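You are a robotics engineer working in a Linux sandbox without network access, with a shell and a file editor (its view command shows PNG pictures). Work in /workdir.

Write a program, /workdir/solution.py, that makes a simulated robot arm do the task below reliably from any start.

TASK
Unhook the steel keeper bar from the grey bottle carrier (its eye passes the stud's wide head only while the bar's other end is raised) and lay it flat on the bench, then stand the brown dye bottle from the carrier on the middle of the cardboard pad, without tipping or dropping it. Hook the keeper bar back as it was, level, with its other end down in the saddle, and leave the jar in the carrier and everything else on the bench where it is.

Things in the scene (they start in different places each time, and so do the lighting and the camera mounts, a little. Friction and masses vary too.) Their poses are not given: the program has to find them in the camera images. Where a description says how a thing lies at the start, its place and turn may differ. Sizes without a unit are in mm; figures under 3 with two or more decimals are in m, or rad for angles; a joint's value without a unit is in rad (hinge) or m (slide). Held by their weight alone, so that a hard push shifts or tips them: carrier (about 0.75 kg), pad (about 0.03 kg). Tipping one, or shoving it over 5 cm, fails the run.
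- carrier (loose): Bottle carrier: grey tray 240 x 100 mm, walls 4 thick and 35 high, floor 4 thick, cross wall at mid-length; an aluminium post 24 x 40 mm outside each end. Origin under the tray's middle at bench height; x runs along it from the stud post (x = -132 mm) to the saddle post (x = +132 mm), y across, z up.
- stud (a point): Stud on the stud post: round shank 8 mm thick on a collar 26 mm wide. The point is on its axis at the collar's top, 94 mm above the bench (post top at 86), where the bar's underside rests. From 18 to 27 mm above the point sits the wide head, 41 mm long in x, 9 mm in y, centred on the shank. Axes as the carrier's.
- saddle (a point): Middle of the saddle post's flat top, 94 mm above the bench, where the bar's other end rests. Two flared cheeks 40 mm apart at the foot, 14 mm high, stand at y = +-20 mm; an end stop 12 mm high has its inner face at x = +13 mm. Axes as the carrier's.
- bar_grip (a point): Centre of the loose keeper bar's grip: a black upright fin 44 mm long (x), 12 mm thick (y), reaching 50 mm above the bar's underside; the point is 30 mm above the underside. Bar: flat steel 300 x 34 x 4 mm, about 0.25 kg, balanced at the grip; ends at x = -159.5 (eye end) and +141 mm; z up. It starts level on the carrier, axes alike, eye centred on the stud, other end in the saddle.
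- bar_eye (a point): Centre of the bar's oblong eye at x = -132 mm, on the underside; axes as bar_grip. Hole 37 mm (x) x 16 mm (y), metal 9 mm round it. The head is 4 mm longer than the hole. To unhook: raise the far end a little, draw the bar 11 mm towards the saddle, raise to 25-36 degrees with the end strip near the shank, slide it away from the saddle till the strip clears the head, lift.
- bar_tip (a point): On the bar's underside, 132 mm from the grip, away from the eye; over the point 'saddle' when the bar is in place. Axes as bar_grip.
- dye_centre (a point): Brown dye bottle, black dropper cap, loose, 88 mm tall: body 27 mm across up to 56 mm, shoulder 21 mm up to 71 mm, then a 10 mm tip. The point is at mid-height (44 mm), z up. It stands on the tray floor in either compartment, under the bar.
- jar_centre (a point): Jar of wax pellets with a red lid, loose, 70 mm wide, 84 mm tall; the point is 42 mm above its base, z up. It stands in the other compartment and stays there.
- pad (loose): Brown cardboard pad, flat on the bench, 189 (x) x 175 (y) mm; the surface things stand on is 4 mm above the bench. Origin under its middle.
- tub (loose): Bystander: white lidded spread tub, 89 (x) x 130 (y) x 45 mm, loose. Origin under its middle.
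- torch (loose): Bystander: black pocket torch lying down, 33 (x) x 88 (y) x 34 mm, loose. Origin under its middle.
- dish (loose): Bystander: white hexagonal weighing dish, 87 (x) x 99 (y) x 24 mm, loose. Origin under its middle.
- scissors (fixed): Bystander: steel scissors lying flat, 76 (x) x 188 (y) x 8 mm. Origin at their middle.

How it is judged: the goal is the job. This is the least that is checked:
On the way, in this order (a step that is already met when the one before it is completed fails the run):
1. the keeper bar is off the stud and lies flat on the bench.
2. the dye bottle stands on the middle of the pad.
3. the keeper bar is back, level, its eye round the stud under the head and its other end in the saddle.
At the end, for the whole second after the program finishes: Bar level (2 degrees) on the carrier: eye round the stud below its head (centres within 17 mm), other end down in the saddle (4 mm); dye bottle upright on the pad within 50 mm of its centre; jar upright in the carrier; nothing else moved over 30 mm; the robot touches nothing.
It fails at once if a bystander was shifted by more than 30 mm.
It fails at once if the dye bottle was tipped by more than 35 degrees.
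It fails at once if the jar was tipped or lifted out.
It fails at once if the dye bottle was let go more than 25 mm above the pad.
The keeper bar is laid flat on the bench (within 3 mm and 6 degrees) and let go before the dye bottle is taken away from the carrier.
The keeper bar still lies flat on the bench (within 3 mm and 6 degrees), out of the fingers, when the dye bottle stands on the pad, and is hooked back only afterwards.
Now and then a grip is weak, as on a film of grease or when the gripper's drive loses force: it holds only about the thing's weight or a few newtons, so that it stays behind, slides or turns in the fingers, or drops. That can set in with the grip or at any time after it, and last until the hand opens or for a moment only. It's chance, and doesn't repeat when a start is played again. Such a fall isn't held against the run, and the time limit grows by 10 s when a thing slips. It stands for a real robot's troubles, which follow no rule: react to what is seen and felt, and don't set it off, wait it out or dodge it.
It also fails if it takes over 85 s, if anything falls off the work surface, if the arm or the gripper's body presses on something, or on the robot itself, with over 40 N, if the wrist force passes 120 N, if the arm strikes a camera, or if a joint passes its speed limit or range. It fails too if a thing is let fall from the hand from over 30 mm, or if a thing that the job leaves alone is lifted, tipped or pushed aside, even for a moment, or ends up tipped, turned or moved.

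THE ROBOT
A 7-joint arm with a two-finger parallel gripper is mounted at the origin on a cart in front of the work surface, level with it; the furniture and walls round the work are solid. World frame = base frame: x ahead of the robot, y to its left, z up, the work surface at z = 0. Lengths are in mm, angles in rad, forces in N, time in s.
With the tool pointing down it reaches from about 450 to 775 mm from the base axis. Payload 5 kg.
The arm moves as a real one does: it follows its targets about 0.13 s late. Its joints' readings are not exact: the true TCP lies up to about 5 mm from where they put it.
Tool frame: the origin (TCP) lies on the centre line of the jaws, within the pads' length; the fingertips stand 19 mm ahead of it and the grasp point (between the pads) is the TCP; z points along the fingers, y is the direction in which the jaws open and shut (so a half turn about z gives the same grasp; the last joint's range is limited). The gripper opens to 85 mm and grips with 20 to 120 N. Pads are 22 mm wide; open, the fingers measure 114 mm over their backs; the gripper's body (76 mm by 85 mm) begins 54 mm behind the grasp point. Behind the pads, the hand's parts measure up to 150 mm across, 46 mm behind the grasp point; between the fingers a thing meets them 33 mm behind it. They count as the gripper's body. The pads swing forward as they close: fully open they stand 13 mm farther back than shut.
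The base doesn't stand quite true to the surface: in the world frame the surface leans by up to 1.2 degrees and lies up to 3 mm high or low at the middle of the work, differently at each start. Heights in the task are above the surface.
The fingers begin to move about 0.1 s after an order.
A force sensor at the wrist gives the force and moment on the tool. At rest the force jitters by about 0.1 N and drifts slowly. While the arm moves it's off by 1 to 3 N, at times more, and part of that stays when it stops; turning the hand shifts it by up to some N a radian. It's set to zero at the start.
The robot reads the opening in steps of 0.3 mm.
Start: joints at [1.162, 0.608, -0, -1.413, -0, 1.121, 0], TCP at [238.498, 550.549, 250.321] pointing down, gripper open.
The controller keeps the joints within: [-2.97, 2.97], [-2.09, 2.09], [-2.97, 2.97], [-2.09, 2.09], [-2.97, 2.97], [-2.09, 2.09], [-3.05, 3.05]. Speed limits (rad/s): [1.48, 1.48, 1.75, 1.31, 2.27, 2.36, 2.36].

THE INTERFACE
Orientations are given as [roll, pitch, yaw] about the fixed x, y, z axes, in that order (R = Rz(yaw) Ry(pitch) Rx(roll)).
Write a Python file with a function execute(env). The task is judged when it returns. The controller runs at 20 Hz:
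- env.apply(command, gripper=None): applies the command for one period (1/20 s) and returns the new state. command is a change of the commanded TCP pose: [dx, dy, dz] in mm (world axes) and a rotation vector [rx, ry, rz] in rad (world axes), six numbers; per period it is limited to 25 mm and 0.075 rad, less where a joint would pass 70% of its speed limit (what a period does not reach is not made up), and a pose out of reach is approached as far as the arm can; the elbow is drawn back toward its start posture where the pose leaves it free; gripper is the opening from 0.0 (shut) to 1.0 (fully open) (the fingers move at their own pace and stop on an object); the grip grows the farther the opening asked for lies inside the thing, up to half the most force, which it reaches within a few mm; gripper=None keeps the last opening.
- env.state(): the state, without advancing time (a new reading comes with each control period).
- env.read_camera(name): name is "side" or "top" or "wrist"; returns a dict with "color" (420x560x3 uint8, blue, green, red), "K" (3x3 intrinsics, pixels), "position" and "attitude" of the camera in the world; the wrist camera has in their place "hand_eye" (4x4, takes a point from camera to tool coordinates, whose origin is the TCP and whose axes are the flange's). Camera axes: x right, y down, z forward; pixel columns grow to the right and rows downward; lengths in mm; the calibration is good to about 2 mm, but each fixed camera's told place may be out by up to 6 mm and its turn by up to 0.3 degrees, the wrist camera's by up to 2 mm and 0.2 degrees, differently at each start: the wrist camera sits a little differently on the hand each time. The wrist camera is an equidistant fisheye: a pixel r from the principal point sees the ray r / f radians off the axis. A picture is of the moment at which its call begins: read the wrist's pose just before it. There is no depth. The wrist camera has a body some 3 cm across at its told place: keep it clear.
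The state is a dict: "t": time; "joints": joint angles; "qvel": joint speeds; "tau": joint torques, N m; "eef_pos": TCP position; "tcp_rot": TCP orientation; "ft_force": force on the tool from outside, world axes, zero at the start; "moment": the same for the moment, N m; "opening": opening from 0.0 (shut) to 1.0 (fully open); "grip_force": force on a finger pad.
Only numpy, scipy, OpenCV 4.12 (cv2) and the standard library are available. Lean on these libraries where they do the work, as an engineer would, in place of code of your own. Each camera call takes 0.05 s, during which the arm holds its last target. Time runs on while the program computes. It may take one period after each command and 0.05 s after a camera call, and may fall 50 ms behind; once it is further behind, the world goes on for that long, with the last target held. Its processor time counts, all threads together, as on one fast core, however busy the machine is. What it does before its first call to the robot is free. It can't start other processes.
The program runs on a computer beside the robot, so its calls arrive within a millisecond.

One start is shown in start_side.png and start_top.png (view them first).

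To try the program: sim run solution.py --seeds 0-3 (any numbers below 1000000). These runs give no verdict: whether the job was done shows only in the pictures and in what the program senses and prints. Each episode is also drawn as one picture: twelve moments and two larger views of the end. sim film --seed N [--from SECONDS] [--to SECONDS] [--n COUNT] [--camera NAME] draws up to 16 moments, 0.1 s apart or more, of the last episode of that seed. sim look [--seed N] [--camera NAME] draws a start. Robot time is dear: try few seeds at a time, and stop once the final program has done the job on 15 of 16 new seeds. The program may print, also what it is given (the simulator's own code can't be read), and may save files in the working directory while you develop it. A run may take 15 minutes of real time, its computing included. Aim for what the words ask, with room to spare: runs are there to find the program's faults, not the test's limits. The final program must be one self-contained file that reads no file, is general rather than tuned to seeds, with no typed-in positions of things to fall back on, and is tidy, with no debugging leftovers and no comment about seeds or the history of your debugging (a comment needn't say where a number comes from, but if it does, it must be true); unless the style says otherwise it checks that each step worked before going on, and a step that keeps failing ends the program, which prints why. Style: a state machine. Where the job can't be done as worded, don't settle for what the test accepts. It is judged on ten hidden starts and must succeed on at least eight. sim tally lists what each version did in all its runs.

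View /workdir/start_side.png

View /workdir/start_top.png

```bash
cd /workdir; ls -la; sim --help; sim run --help; sim look --help; sim film --help; nproc; python3 -c "import cv2,scipy,numpy,sys;print(cv2.__version__,scipy.__version__,numpy.__version__,sys.version)"
```

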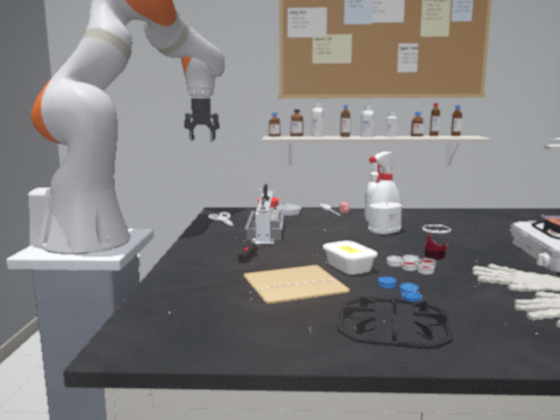

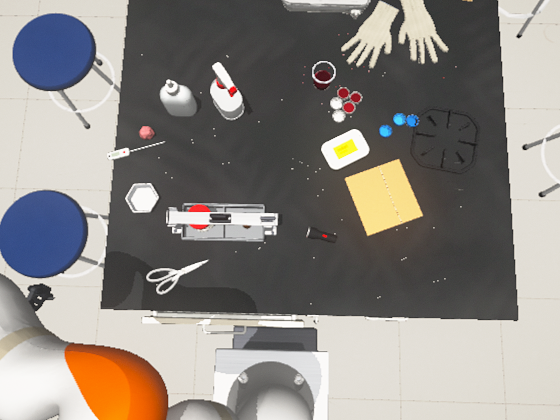

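```text
total 648
drwxr-xr-x  3 agent agent   4096 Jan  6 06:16 .
drwxr-xr-x 23 root  root    4096 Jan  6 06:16 ..
drwxr-xr-x  2 agent agent   4096 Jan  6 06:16 pics
-rw-r--r--  1 agent agent 329102 Jan  1  1970 start_side.png
-rw-r--r--  1 agent agent 317996 Jan  1  1970 start_top.png
usage: sim [-h] {run,look,film,tally} ...

positional arguments:
  {run,look,film,tally}

options:
  -h, --help            show this help message and exit
usage: sim run [-h] [--seeds SEEDS] [--film] program

positional arguments:
  program

options:
  -h, --help     show this help message and exit
  --seeds SEEDS
  --film
usage: sim look [-h] [--seed SEED] [--camera CAMERA]

options:
  -h, --help       show this help message and exit
  --seed SEED
  --camera CAMERA
usage: sim film [-h] [--seed SEED] [--from START] [--to STOP] [--n N]
                [--camera CAMERA]

options:
  -h, --help       show this help message and exit
  --seed SEED
  --from START
  --to STOP
  --n N
  --camera CAMERA
4
4.12.0 1.16.1 2.3.5 3.13.15 (main, Aug  5 2026, 12:25:43) [GCC 15.3.0]
```

```bash
cd /workdir; for s in 0 1 2 3 4 5; do sim look --seed $s --camera top; done; sim look --seed 0 --camera wrist; sim look --seed 0; ls pics; sim tally
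```

```text
picture: /workdir/pics/look_1.png
picture: /workdir/pics/look_2.png
picture: /workdir/pics/look_3.png
picture: /workdir/pics/look_4.png
picture: /workdir/pics/look_5.png
picture: /workdir/pics/look_6.png
picture: /workdir/pics/look_7.png
picture: /workdir/pics/look_8.png
look_1.png
look_2.png
look_3.png
look_4.png
look_5.png
look_6.png
look_7.png
look_8.png
no runs yet
```

```bash
cd /workdir; python3 -c "
import cv2,numpy as np
ims=[cv2.imread(f'pics/look_{i}.png') for i in range(1,9)]
print([i.shape for i in ims])
cv2.imwrite('m.png',np.vstack([np.hstack(ims[0:3]),np.hstack(ims[3:6])]))
"
```

View /workdir/m.png

View /workdir/pics/look_7.png

View /workdir/pics/look_8.png

```text
[(420, 560, 3), (420, 560, 3), (420, 560, 3), (420, 560, 3), (420, 560, 3), (420, 560, 3), (420, 560, 3), (420, 560, 3)]
```

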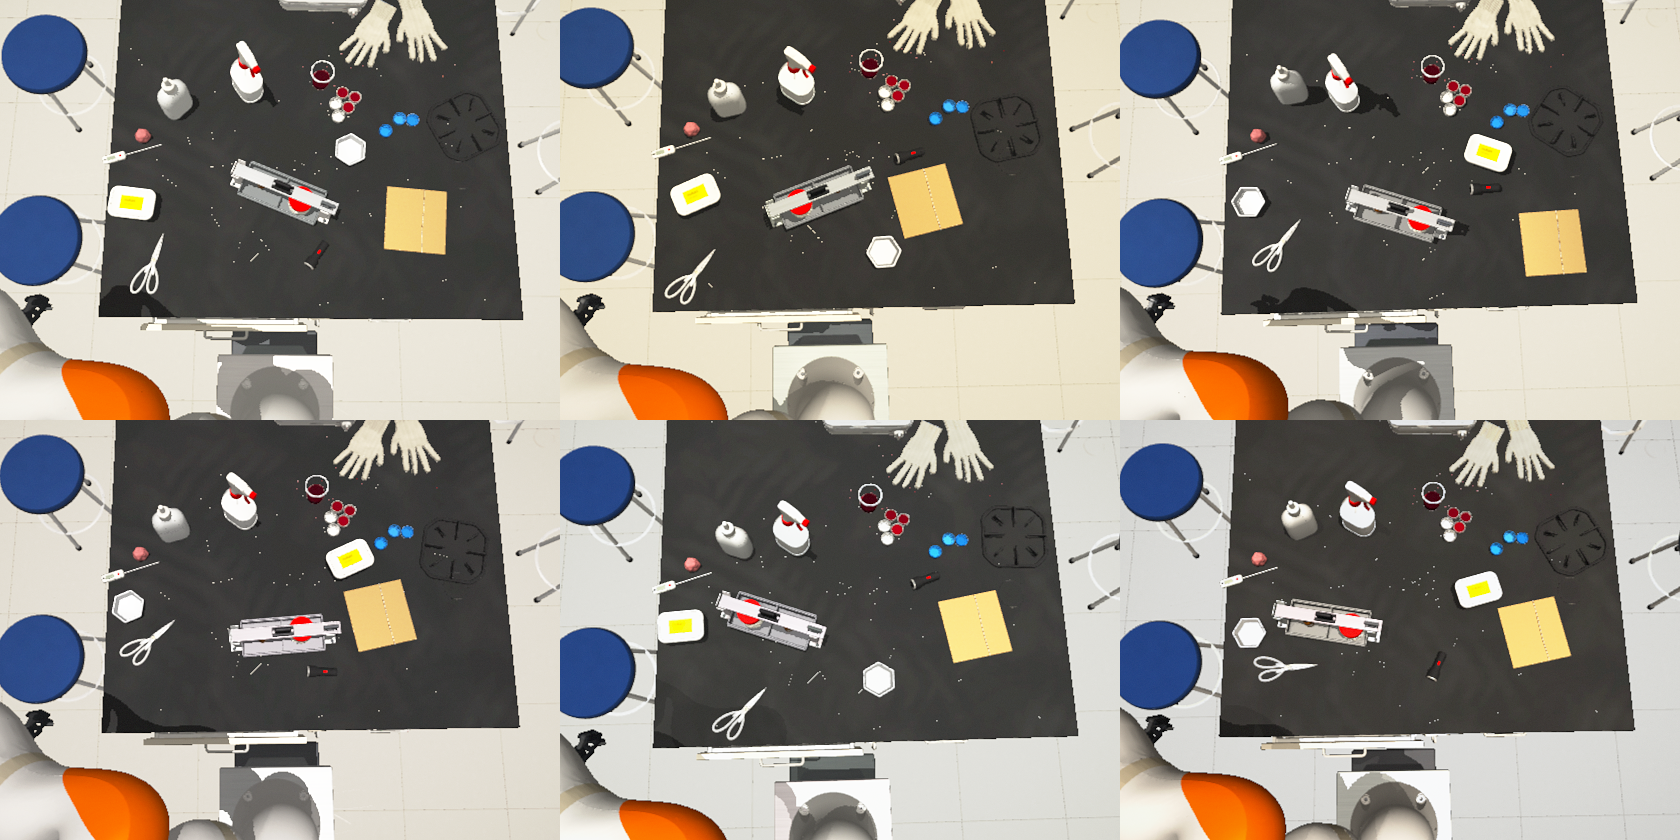

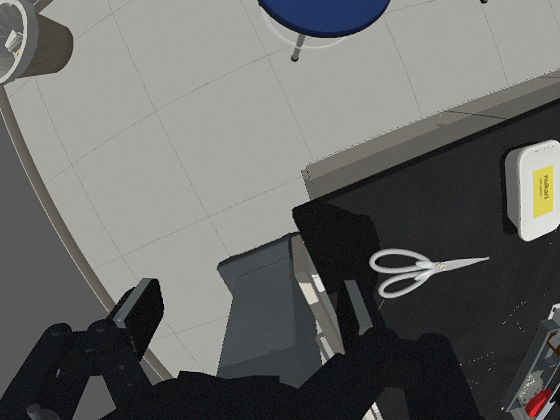

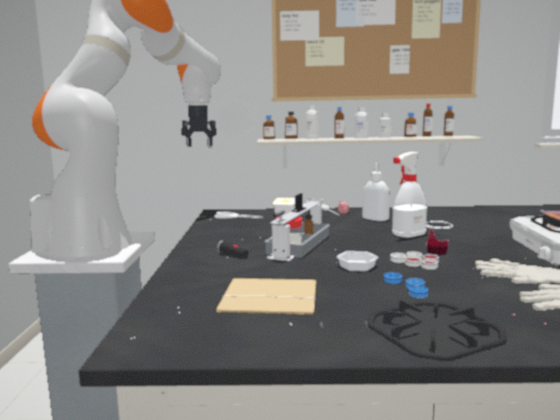

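```bash
cd /workdir; mkdir -p d; cat > probe.py <<'E'
import numpy as np, pickle, time, os
def execute(env):
    s=env.state(); print(s)
    out={'s':s}
    for n in ['top','side','wrist']:
        c=env.read_camera(n); out[n]=c
        print(n,{k:v for k,v in c.items() if k!='color'})
    k=len([f for f in os.listdir('/workdir/d') if f.startswith('p0_')])
    pickle.dump(out,open(f'/workdir/d/p0_{k}.pkl','wb'))
E
sim run probe.py --seeds 0; ls d
for s in $(seq 6 17); do sim look --seed $s --camera top >/dev/null; done
python3 -c "
import cv2,numpy as np
ims=[cv2.imread(f'pics/look_{i}.png')[30:330,80:530] for i in range(9,21)]
cv2.imwrite('m.png',np.vstack([np.hstack(ims[i:i+4]) for i in (0,4,8)]))
ims=[cv2.resize(cv2.imread(f'pics/look_{i}.png')[150:250,140:360],None,fx=4,fy=4,interpolation=cv2.INTER_CUBIC) for i in range(1,7)]
cv2.imwrite('m2.png',np.vstack([np.hstack(ims[i:i+2]) for i in (0,2,4)]))
"
```

View /workdir/m.png

View /workdir/m2.png

```text
seed 0: ran (1.45 s)
  peaks (forces smoothed over 0.04 s; joint_speed as a share of its limit): {'wrist_N': 0.02, 'joint_speed': 0.0}
  printed:
    {'t': 0.0, 'joints': array([ 1.16199475e+00,  6.07797226e-01,  1.00434286e-05, -1.41319762e+00,
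            6.76217764e-08,  1.12058694e+00,  1.00219717e-05]), 'qvel': array([-0.00403045, -0.0018384 , -0.00310555, -0.00034045,  0.00173918,
            0.00614105,  0.000435  ]), 'tau': array([-3.04901383e-01, -5.86150911e+01, -6.91152392e-01,  2.36811645e+01,
           -6.52930093e-01,  4.11963656e-02,  6.16762124e-03]), 'eef_pos': array([238.49796706, 550.55431913, 250.32361529]), 'tcp_rot': array([-3.14158686e+00, -1.08693987e-05,  1.16199294e+00]), 'ft_force': array([0., 0., 0.]), 'moment': array([-0.00263328, -0.0017033 , -0.00396087]), 'grip_force': 0.0, 'opening': 1.001592505854801}
    top {'K': array([[480.99698184,   0.        , 273.92317386],
           [  0.        , 480.99698184, 204.81445386],
           [  0.        ,   0.        ,   1.        ]]), 'position': array([ 315.26731629,   -7.76090411, 1393.06165888]), 'attitude': array([-2.95481774,  0.00871125, -1.56821499])}
    side {'K': array([[501.42973378,   0.        , 275.3941073 ],
           [  0.        , 501.42973378, 208.5769013 ],
           [  0.        ,   0.        ,   1.        ]]), 'position': array([  568.4931994 , -1390.55463562,   367.67952922]), 'attitude': array([-1.75968958,  0.0226416 ,  0.01556803])}
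    wrist {'K': array([[325.1922621 ,   0.        , 281.70304689],
           [  0.        , 325.1922621 , 215.22367145],
           [  0.        ,   0.        ,   1.        ]]), 'hand_eye': array([[ 4.81148945e-04, -9.45994742e-01, -3.24181611e-01,
             8.41615319e+01],
           [ 9.99999102e-01,  4.96963422e-05,  1.33917539e-03,
             1.66546137e+01],
           [-1.25074223e-03, -3.24181964e-01,  9.45993916e-01,
            -1.23407877e+02],
           [ 0.00000000e+00,  0.00000000e+00,  0.00000000e+00,
             1.00000000e+00]])}
1 run
p0_0.pkl
```

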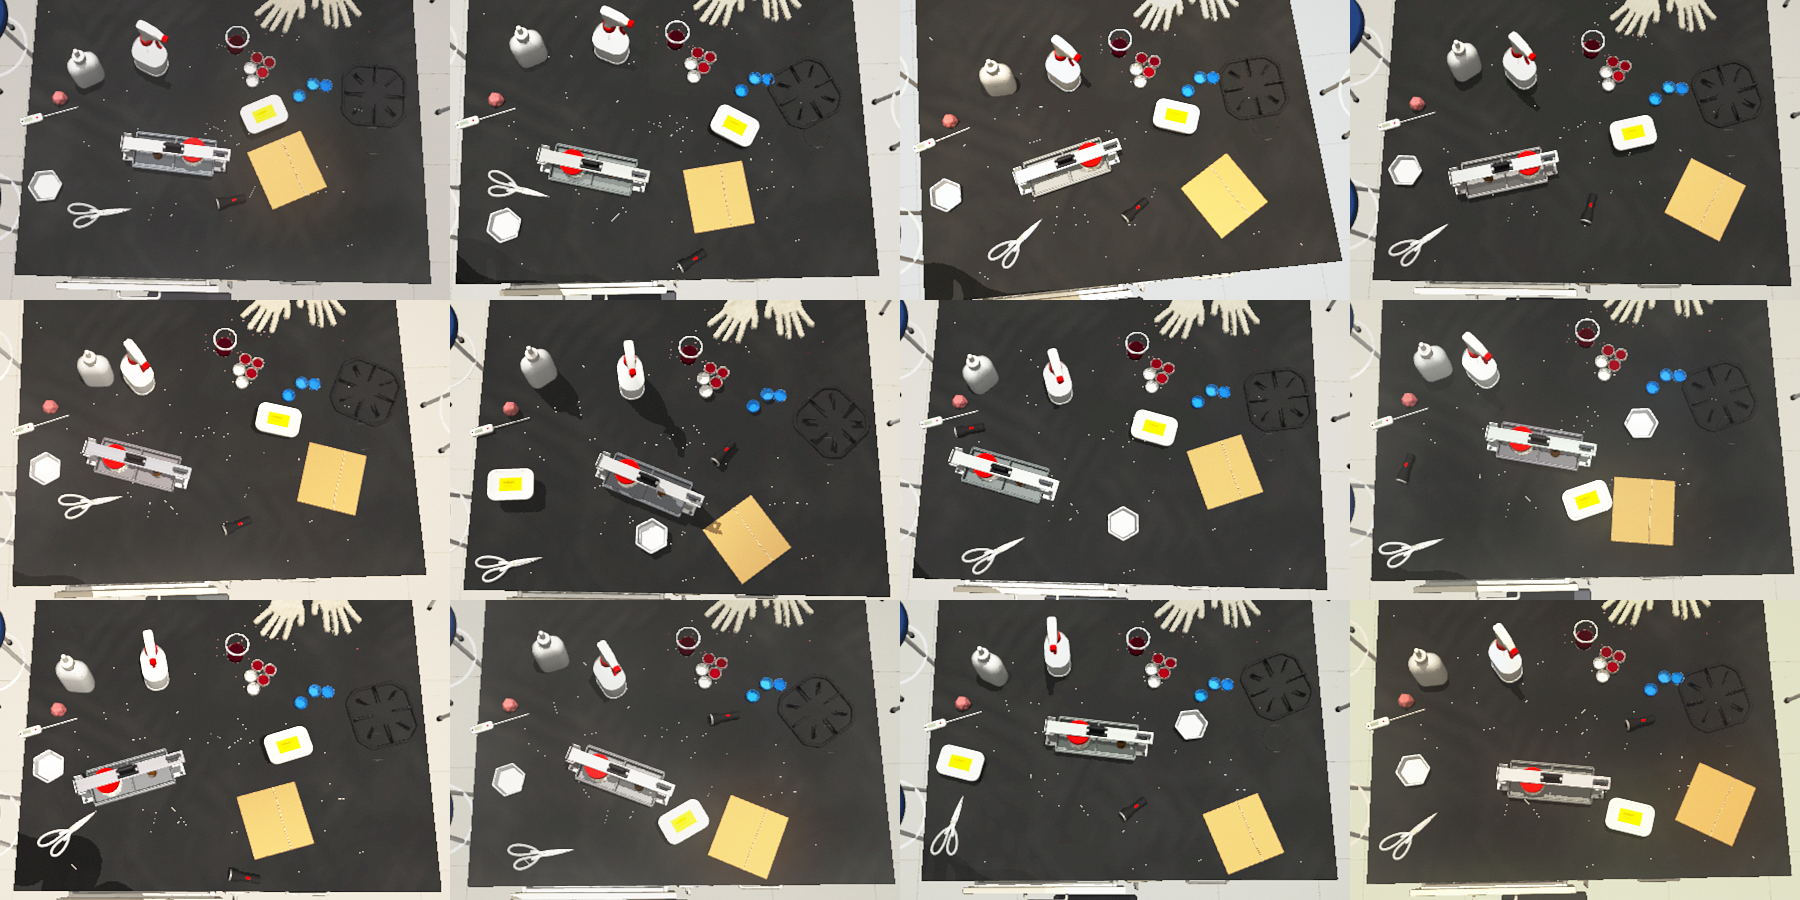

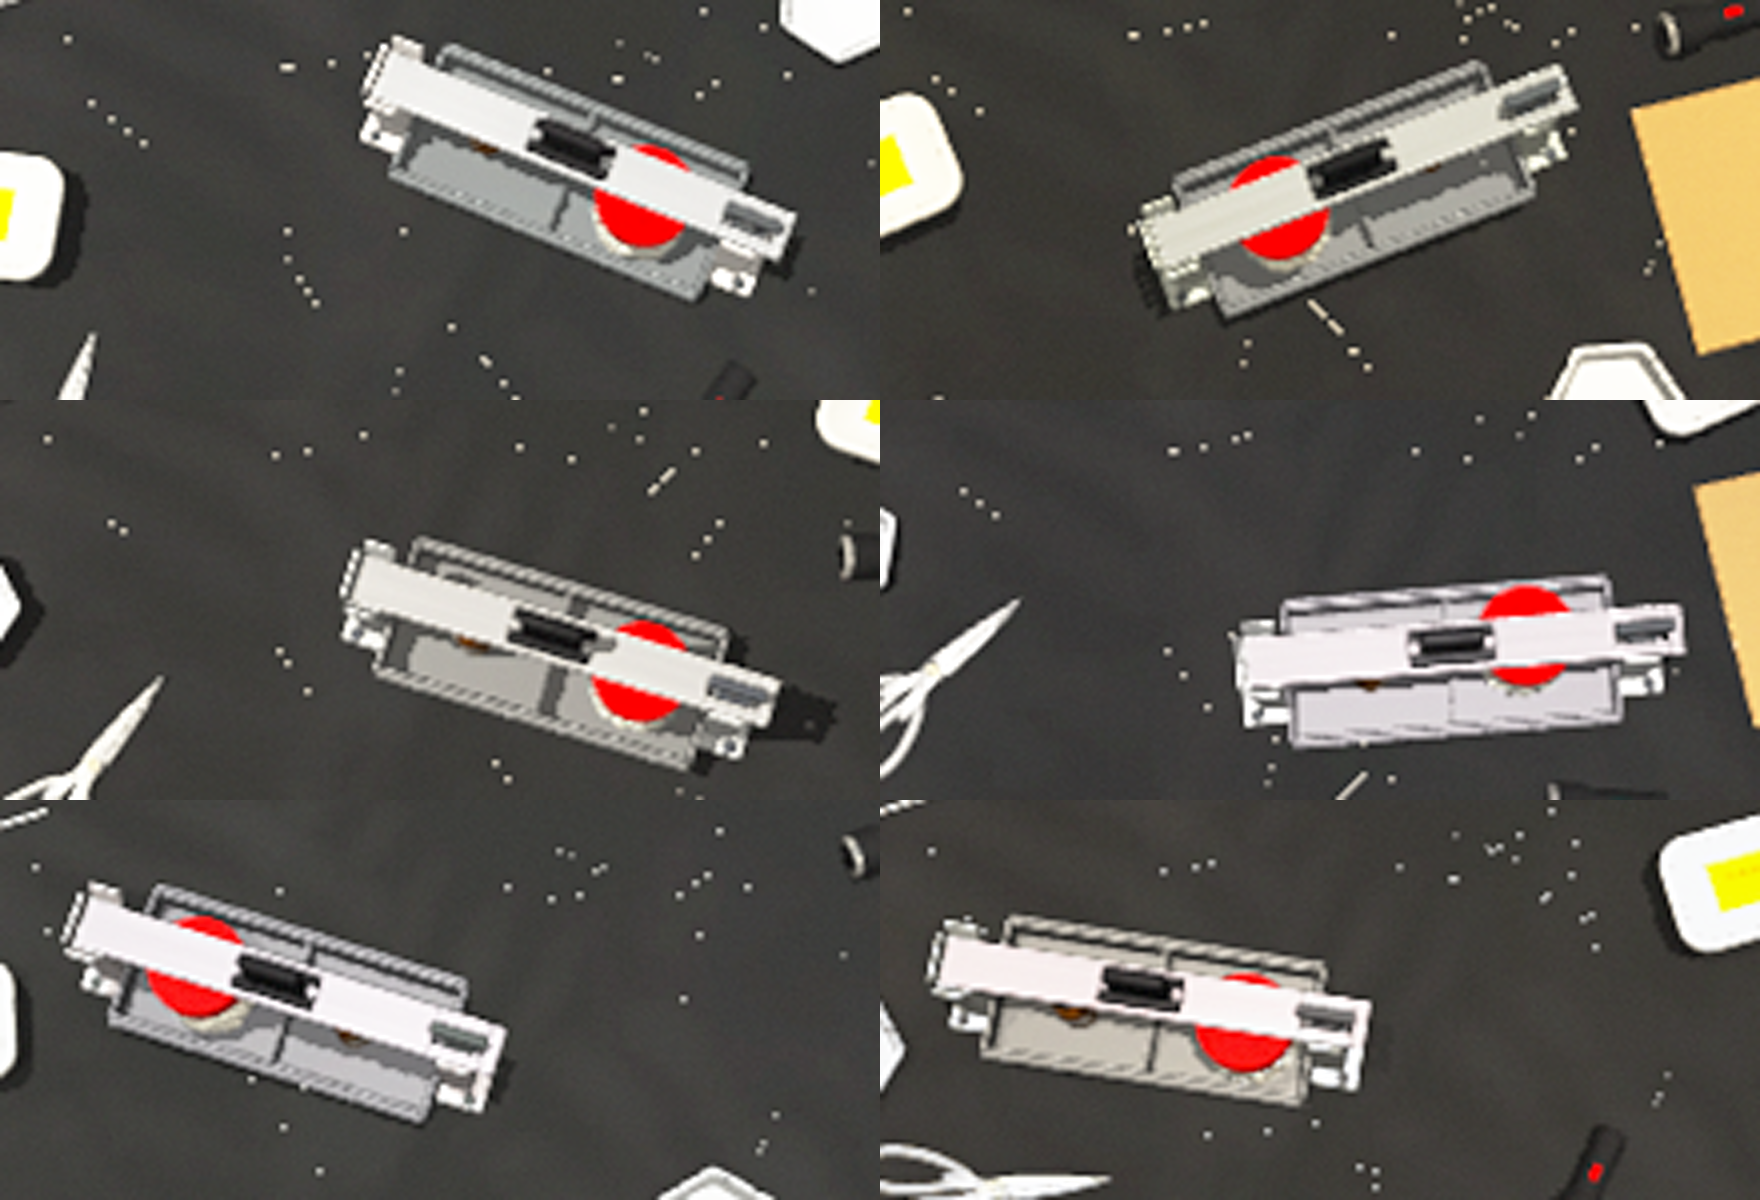

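```bash
cd /workdir; cat > lib0.py <<'E'
import numpy as np, cv2, pickle, os
from scipy.spatial.transform import Rotation as Rot
def pose(p=(0,0,0),rpy=(0,0,0)):
    T=np.eye(4); T[:3,:3]=Rot.from_euler('xyz',rpy).as_matrix(); T[:3,3]=p; return T
def ortho(c,z,x0=250,x1=950,y0=-600,y1=600,res=2.):
    T=pose(c['position'],c['attitude']); Ti=np.linalg.inv(T)
    A=np.array([[res,0,x0],[0,res,y0],[0,0,z],[0,0,1.]])
    H=c['K']@(Ti@A)[:3]
    return cv2.warpPerspective(c['color'],H,(int((x1-x0)/res),int((y1-y0)/res)),flags=cv2.INTER_LINEAR|cv2.WARP_INVERSE_MAP)
E
python3 -c "
from lib0 import *
d=pickle.load(open('d/p0_0.pkl','rb'))
o=ortho(d['top'],98,400,800,-250,250,0.5); cv2.imwrite('m.png',o)
"
```

View /workdir/m.png

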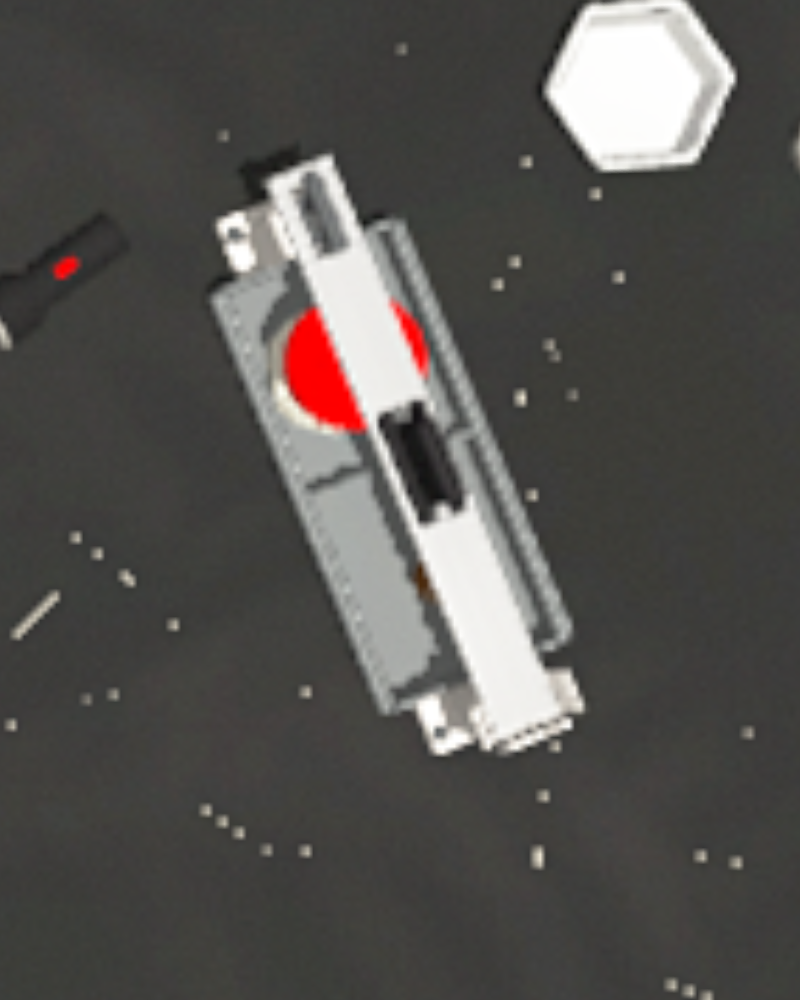

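```bash
cd /workdir; cat > probe.py <<'E'
import numpy as np, cv2, pickle
from scipy.spatial.transform import Rotation as Rot
def pose(p=(0,0,0),rpy=(0,0,0)):
    T=np.eye(4); T[:3,:3]=Rot.from_euler('xyz',rpy).as_matrix(); T[:3,3]=p; return T
LOG=[];SH=[]
class A:
    def __init__(s,env):
        s.env=env; s.st=env.state(); s.cmd=s.tcp()
    def tcp(s): return pose(s.st['eef_pos'],s.st['tcp_rot'])
    def step(s,T,g=None):
        d=np.r_[T[:3,3]-s.cmd[:3,3],Rot.from_matrix(T[:3,:3]@s.cmd[:3,:3].T).as_rotvec()]
        s.st=s.env.apply(d,g); s.cmd=T.copy(); LOG.append((s.cmd,s.st))
    def move(s,T,dur,g=None):
        T0=s.cmd.copy(); rv=Rot.from_matrix(T[:3,:3]@T0[:3,:3].T).as_rotvec(); n=int(dur*20)
        for i in range(1,n+1):
            u=0.5-0.5*np.cos(np.pi*i/n); X=np.eye(4); X[:3,:3]=Rot.from_rotvec(rv*u).as_matrix()@T0[:3,:3]; X[:3,3]=T0[:3,3]*(1-u)+T[:3,3]*u
            s.step(X,g)
    def wait(s,n,g=None):
        for i in range(n): s.step(s.cmd,g)
    def shot(s):
        s.st=s.env.state(); T=s.tcp(); c=s.env.read_camera('wrist'); SH.append((T,c))
        print(round(s.st['t'],2),(T[:3,3]-s.cmd[:3,3]).round(2),Rot.from_matrix(T[:3,:3]@s.cmd[:3,:3].T).as_rotvec().round(4),s.st['joints'].round(2),s.st['ft_force'].round(1),s.st['opening']*85,s.st['grip_force'])
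def execute(env):
    a=A(env)
    B=pose((612,-18,124),(0,0,np.radians(68.5)))
    def G(x,y,z,al): return B@pose((x,y,z),(0,np.radians(al),0))@pose(rpy=(np.pi,0,np.pi))
    a.move(G(0,0,130,0),3.2); a.wait(10); a.shot()
    a.move(G(60,0,90,15),1.); a.wait(10); a.shot()
    a.move(G(15,0,60,15),1.); a.wait(10,0.5); a.shot()
    a.move(G(0,0,3,15),1.); a.wait(10); a.shot()
    a.move(G(0,0,70,15),1.); a.wait(15,0.0); a.shot()
    a.move(G(-60,50,70,0),1.); a.wait(10,1.0); a.shot()
    pickle.dump((LOG,SH),open('/workdir/d/p1.pkl','wb'))
E
sim run probe.py --seeds 0; python3 -c "
from lib0 import *
L,S=pickle.load(open('d/p1.pkl','rb'))
ims=[s[1]['color'] for s in S]
cv2.imwrite('m.png',np.vstack([np.hstack(ims[0:3]),np.hstack(ims[3:6])]))
cv2.imwrite('m2.png',np.hstack([cv2.resize(ims[i][:,130:430],None,fx=3,fy=3,interpolation=cv2.INTER_CUBIC) for i in (2,3)]))
for c,s in L[60:130:2]: print(round(s['t'],2),(s['eef_pos']-c[:3,3]).round(2),s['ft_force'].round(1),s['moment'].round(2))
"
```

View /workdir/m.png

View /workdir/m2.png

```text
seed 0: ran (13.05 s)
  peaks (forces smoothed over 0.04 s; joint_speed as a share of its limit): {'wrist_N': 1.02, 'joint_speed': 0.39}
  printed:
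    3.7 [-0.01 -0.01 -0.02] [0.     0.     0.0063] [ 0.22  0.66 -0.4  -1.36  0.26  1.17  1.73] [-1.  -2.1 -0.1] 85.13536299765808 0.0
    5.25 [-0.01 -0.01 -0.02] [0.0006 0.0016 0.0061] [ 0.33  0.83 -0.31 -1.18 -0.01  1.27  2.04] [-0.9 -2.6 -0. ] 85.13536299765808 0.0
    6.8 [-0.   -0.   -0.01] [0.0006 0.0015 0.0061] [ 0.23  0.81 -0.23 -1.3  -0.08  1.17  2.04] [-0.5 -2.   0.5] 42.56768149882904 0.0
    8.35 [ 0.   -0.01 -0.  ] [0.0006 0.0015 0.0061] [ 0.19  0.87 -0.18 -1.34 -0.12  1.05  2.07] [-0.6 -2.3  0.6] 42.56768149882904 0.0
    10.15 [ 0. -0. -0.] [0.0006 0.0015 0.0061] [ 0.17  0.77 -0.15 -1.32 -0.14  1.17  2.06] [-0.6 -2.7 -0.1] 0.0 0.0
    11.7 [-0.   -0.01 -0.  ] [ 0.     -0.      0.0063] [-0.08  0.57 -0.03 -1.64  0.02  0.93  1.82] [-0.7 -2.2 -0.5] 57.64373536299766 0.0
seed 0 drawn, picture: /workdir/pics/film_2_0.png
1 run
3.05 [-4.88  7.47 -0.06] [ 0.2 -3.4  0.2] [-0.11 -0.02 -0.03]
3.15 [-2.8   4.25 -0.06] [-0.1 -2.9 -0.6] [-0.11  0.   -0.02]
3.25 [-0.92  1.31 -0.06] [-0.1 -2.9  0.3] [-0.1  -0.   -0.03]
3.35 [-0.22  0.27 -0.05] [-0.7 -2.5  0.1] [-0.09  0.02 -0.03]
3.45 [-0.05  0.05 -0.03] [-0.9 -2.2 -0.1] [-0.08  0.02 -0.03]
3.55 [-0.02  0.   -0.03] [-0.9 -2.2  0. ] [-0.07  0.04 -0.02]
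3.65 [-0.01 -0.01 -0.02] [-1.  -2.1 -0.1] [-0.07  0.04 -0.03]
3.8 [-0.14 -0.36  0.23] [-1.1 -2.3 -0.1] [-0.09  0.04 -0.01]
3.9 [-0.98 -2.6   1.8 ] [-1.  -3.2 -0.1] [-0.1   0.03 -0.02]
4.0 [-2.06 -5.37  3.79] [-1.6 -2.6  0.3] [-0.11  0.03 -0.02]
4.1 [-3.01 -7.83  5.52] [-0.7 -3.5  0.3] [-0.08  0.01 -0.02]
4.2 [-3.69 -9.52  6.67] [-0.3 -3.2  0.9] [-0.03  0.01 -0.02]
4.3 [ -3.99 -10.33   7.29] [-0.3 -2.8  0.1] [ 0.01 -0.02 -0.02]
4.4 [ -3.91 -10.03   7.11] [-1.2 -2.   0. ] [ 0.07 -0.05 -0.03]
4.5 [-3.45 -8.78  6.25] [-0.4 -2.1 -0.4] [ 0.11 -0.06 -0.02]
4.6 [-2.66 -6.64  4.77] [-0.  -1.3 -0.2] [ 0.17 -0.08 -0.03]
4.7 [-1.61 -3.94  2.87] [-0.4 -1.8  0.1] [ 0.21 -0.1  -0.02]
4.8 [-0.55 -1.14  0.82] [-0.5 -1.6 -0.6] [ 0.23 -0.09 -0.02]
4.9 [-0.14 -0.22  0.12] [-0.5 -2.  -0.1] [ 0.2  -0.1  -0.01]
5.0 [-0.04 -0.03  0.01] [-0.8 -2.2  0. ] [ 0.2  -0.08 -0.02]
5.1 [-0.01 -0.01 -0.  ] [-0.7 -2.4 -0.1] [ 0.18 -0.09 -0.04]
5.2 [-0.01 -0.01 -0.01] [-0.9 -2.3 -0.2] [ 0.19 -0.09 -0.03]
5.35 [0.1  0.24 0.17] [-0.6 -2.1  0.4] [ 0.18 -0.08 -0.02]
5.45 [0.75 1.89 1.33] [-0.7 -2.2  0.5] [ 0.19 -0.09 -0.02]
5.55 [1.56 3.95 2.79] [-0.4 -1.7  1. ] [ 0.21 -0.09 -0.01]
5.65 [2.29 5.75 4.1 ] [-0.9 -1.9  0.8] [ 0.2  -0.09 -0.02]
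5.75 [2.81 7.01 5.01] [-0.2 -2.2  0.7] [ 0.21 -0.09 -0.01]
5.85 [3.04 7.6  5.44] [-0.3 -2.1  0.1] [ 0.2  -0.09 -0.01]
5.95 [2.98 7.44 5.34] [ 0.2 -2.3  0.4] [ 0.18 -0.11 -0.01]
6.05 [2.62 6.54 4.72] [-0.7 -2.3  0.2] [ 0.19 -0.09 -0.02]
6.15 [2.   5.02 3.62] [-0.6 -2.3  0.4] [ 0.19 -0.1  -0.01]
6.25 [1.2  3.01 2.19] [-1.1 -2.7 -0.1] [ 0.18 -0.09 -0.02]
6.35 [0.38 0.94 0.72] [-0.6 -2.4  0.2] [ 0.18 -0.1  -0.01]
6.45 [0.07 0.18 0.16] [-0.5 -2.2  0.2] [ 0.19 -0.1  -0.01]
6.55 [0.01 0.02 0.03] [-0.6 -2.3  0.4] [ 0.18 -0.09 -0.02]
```

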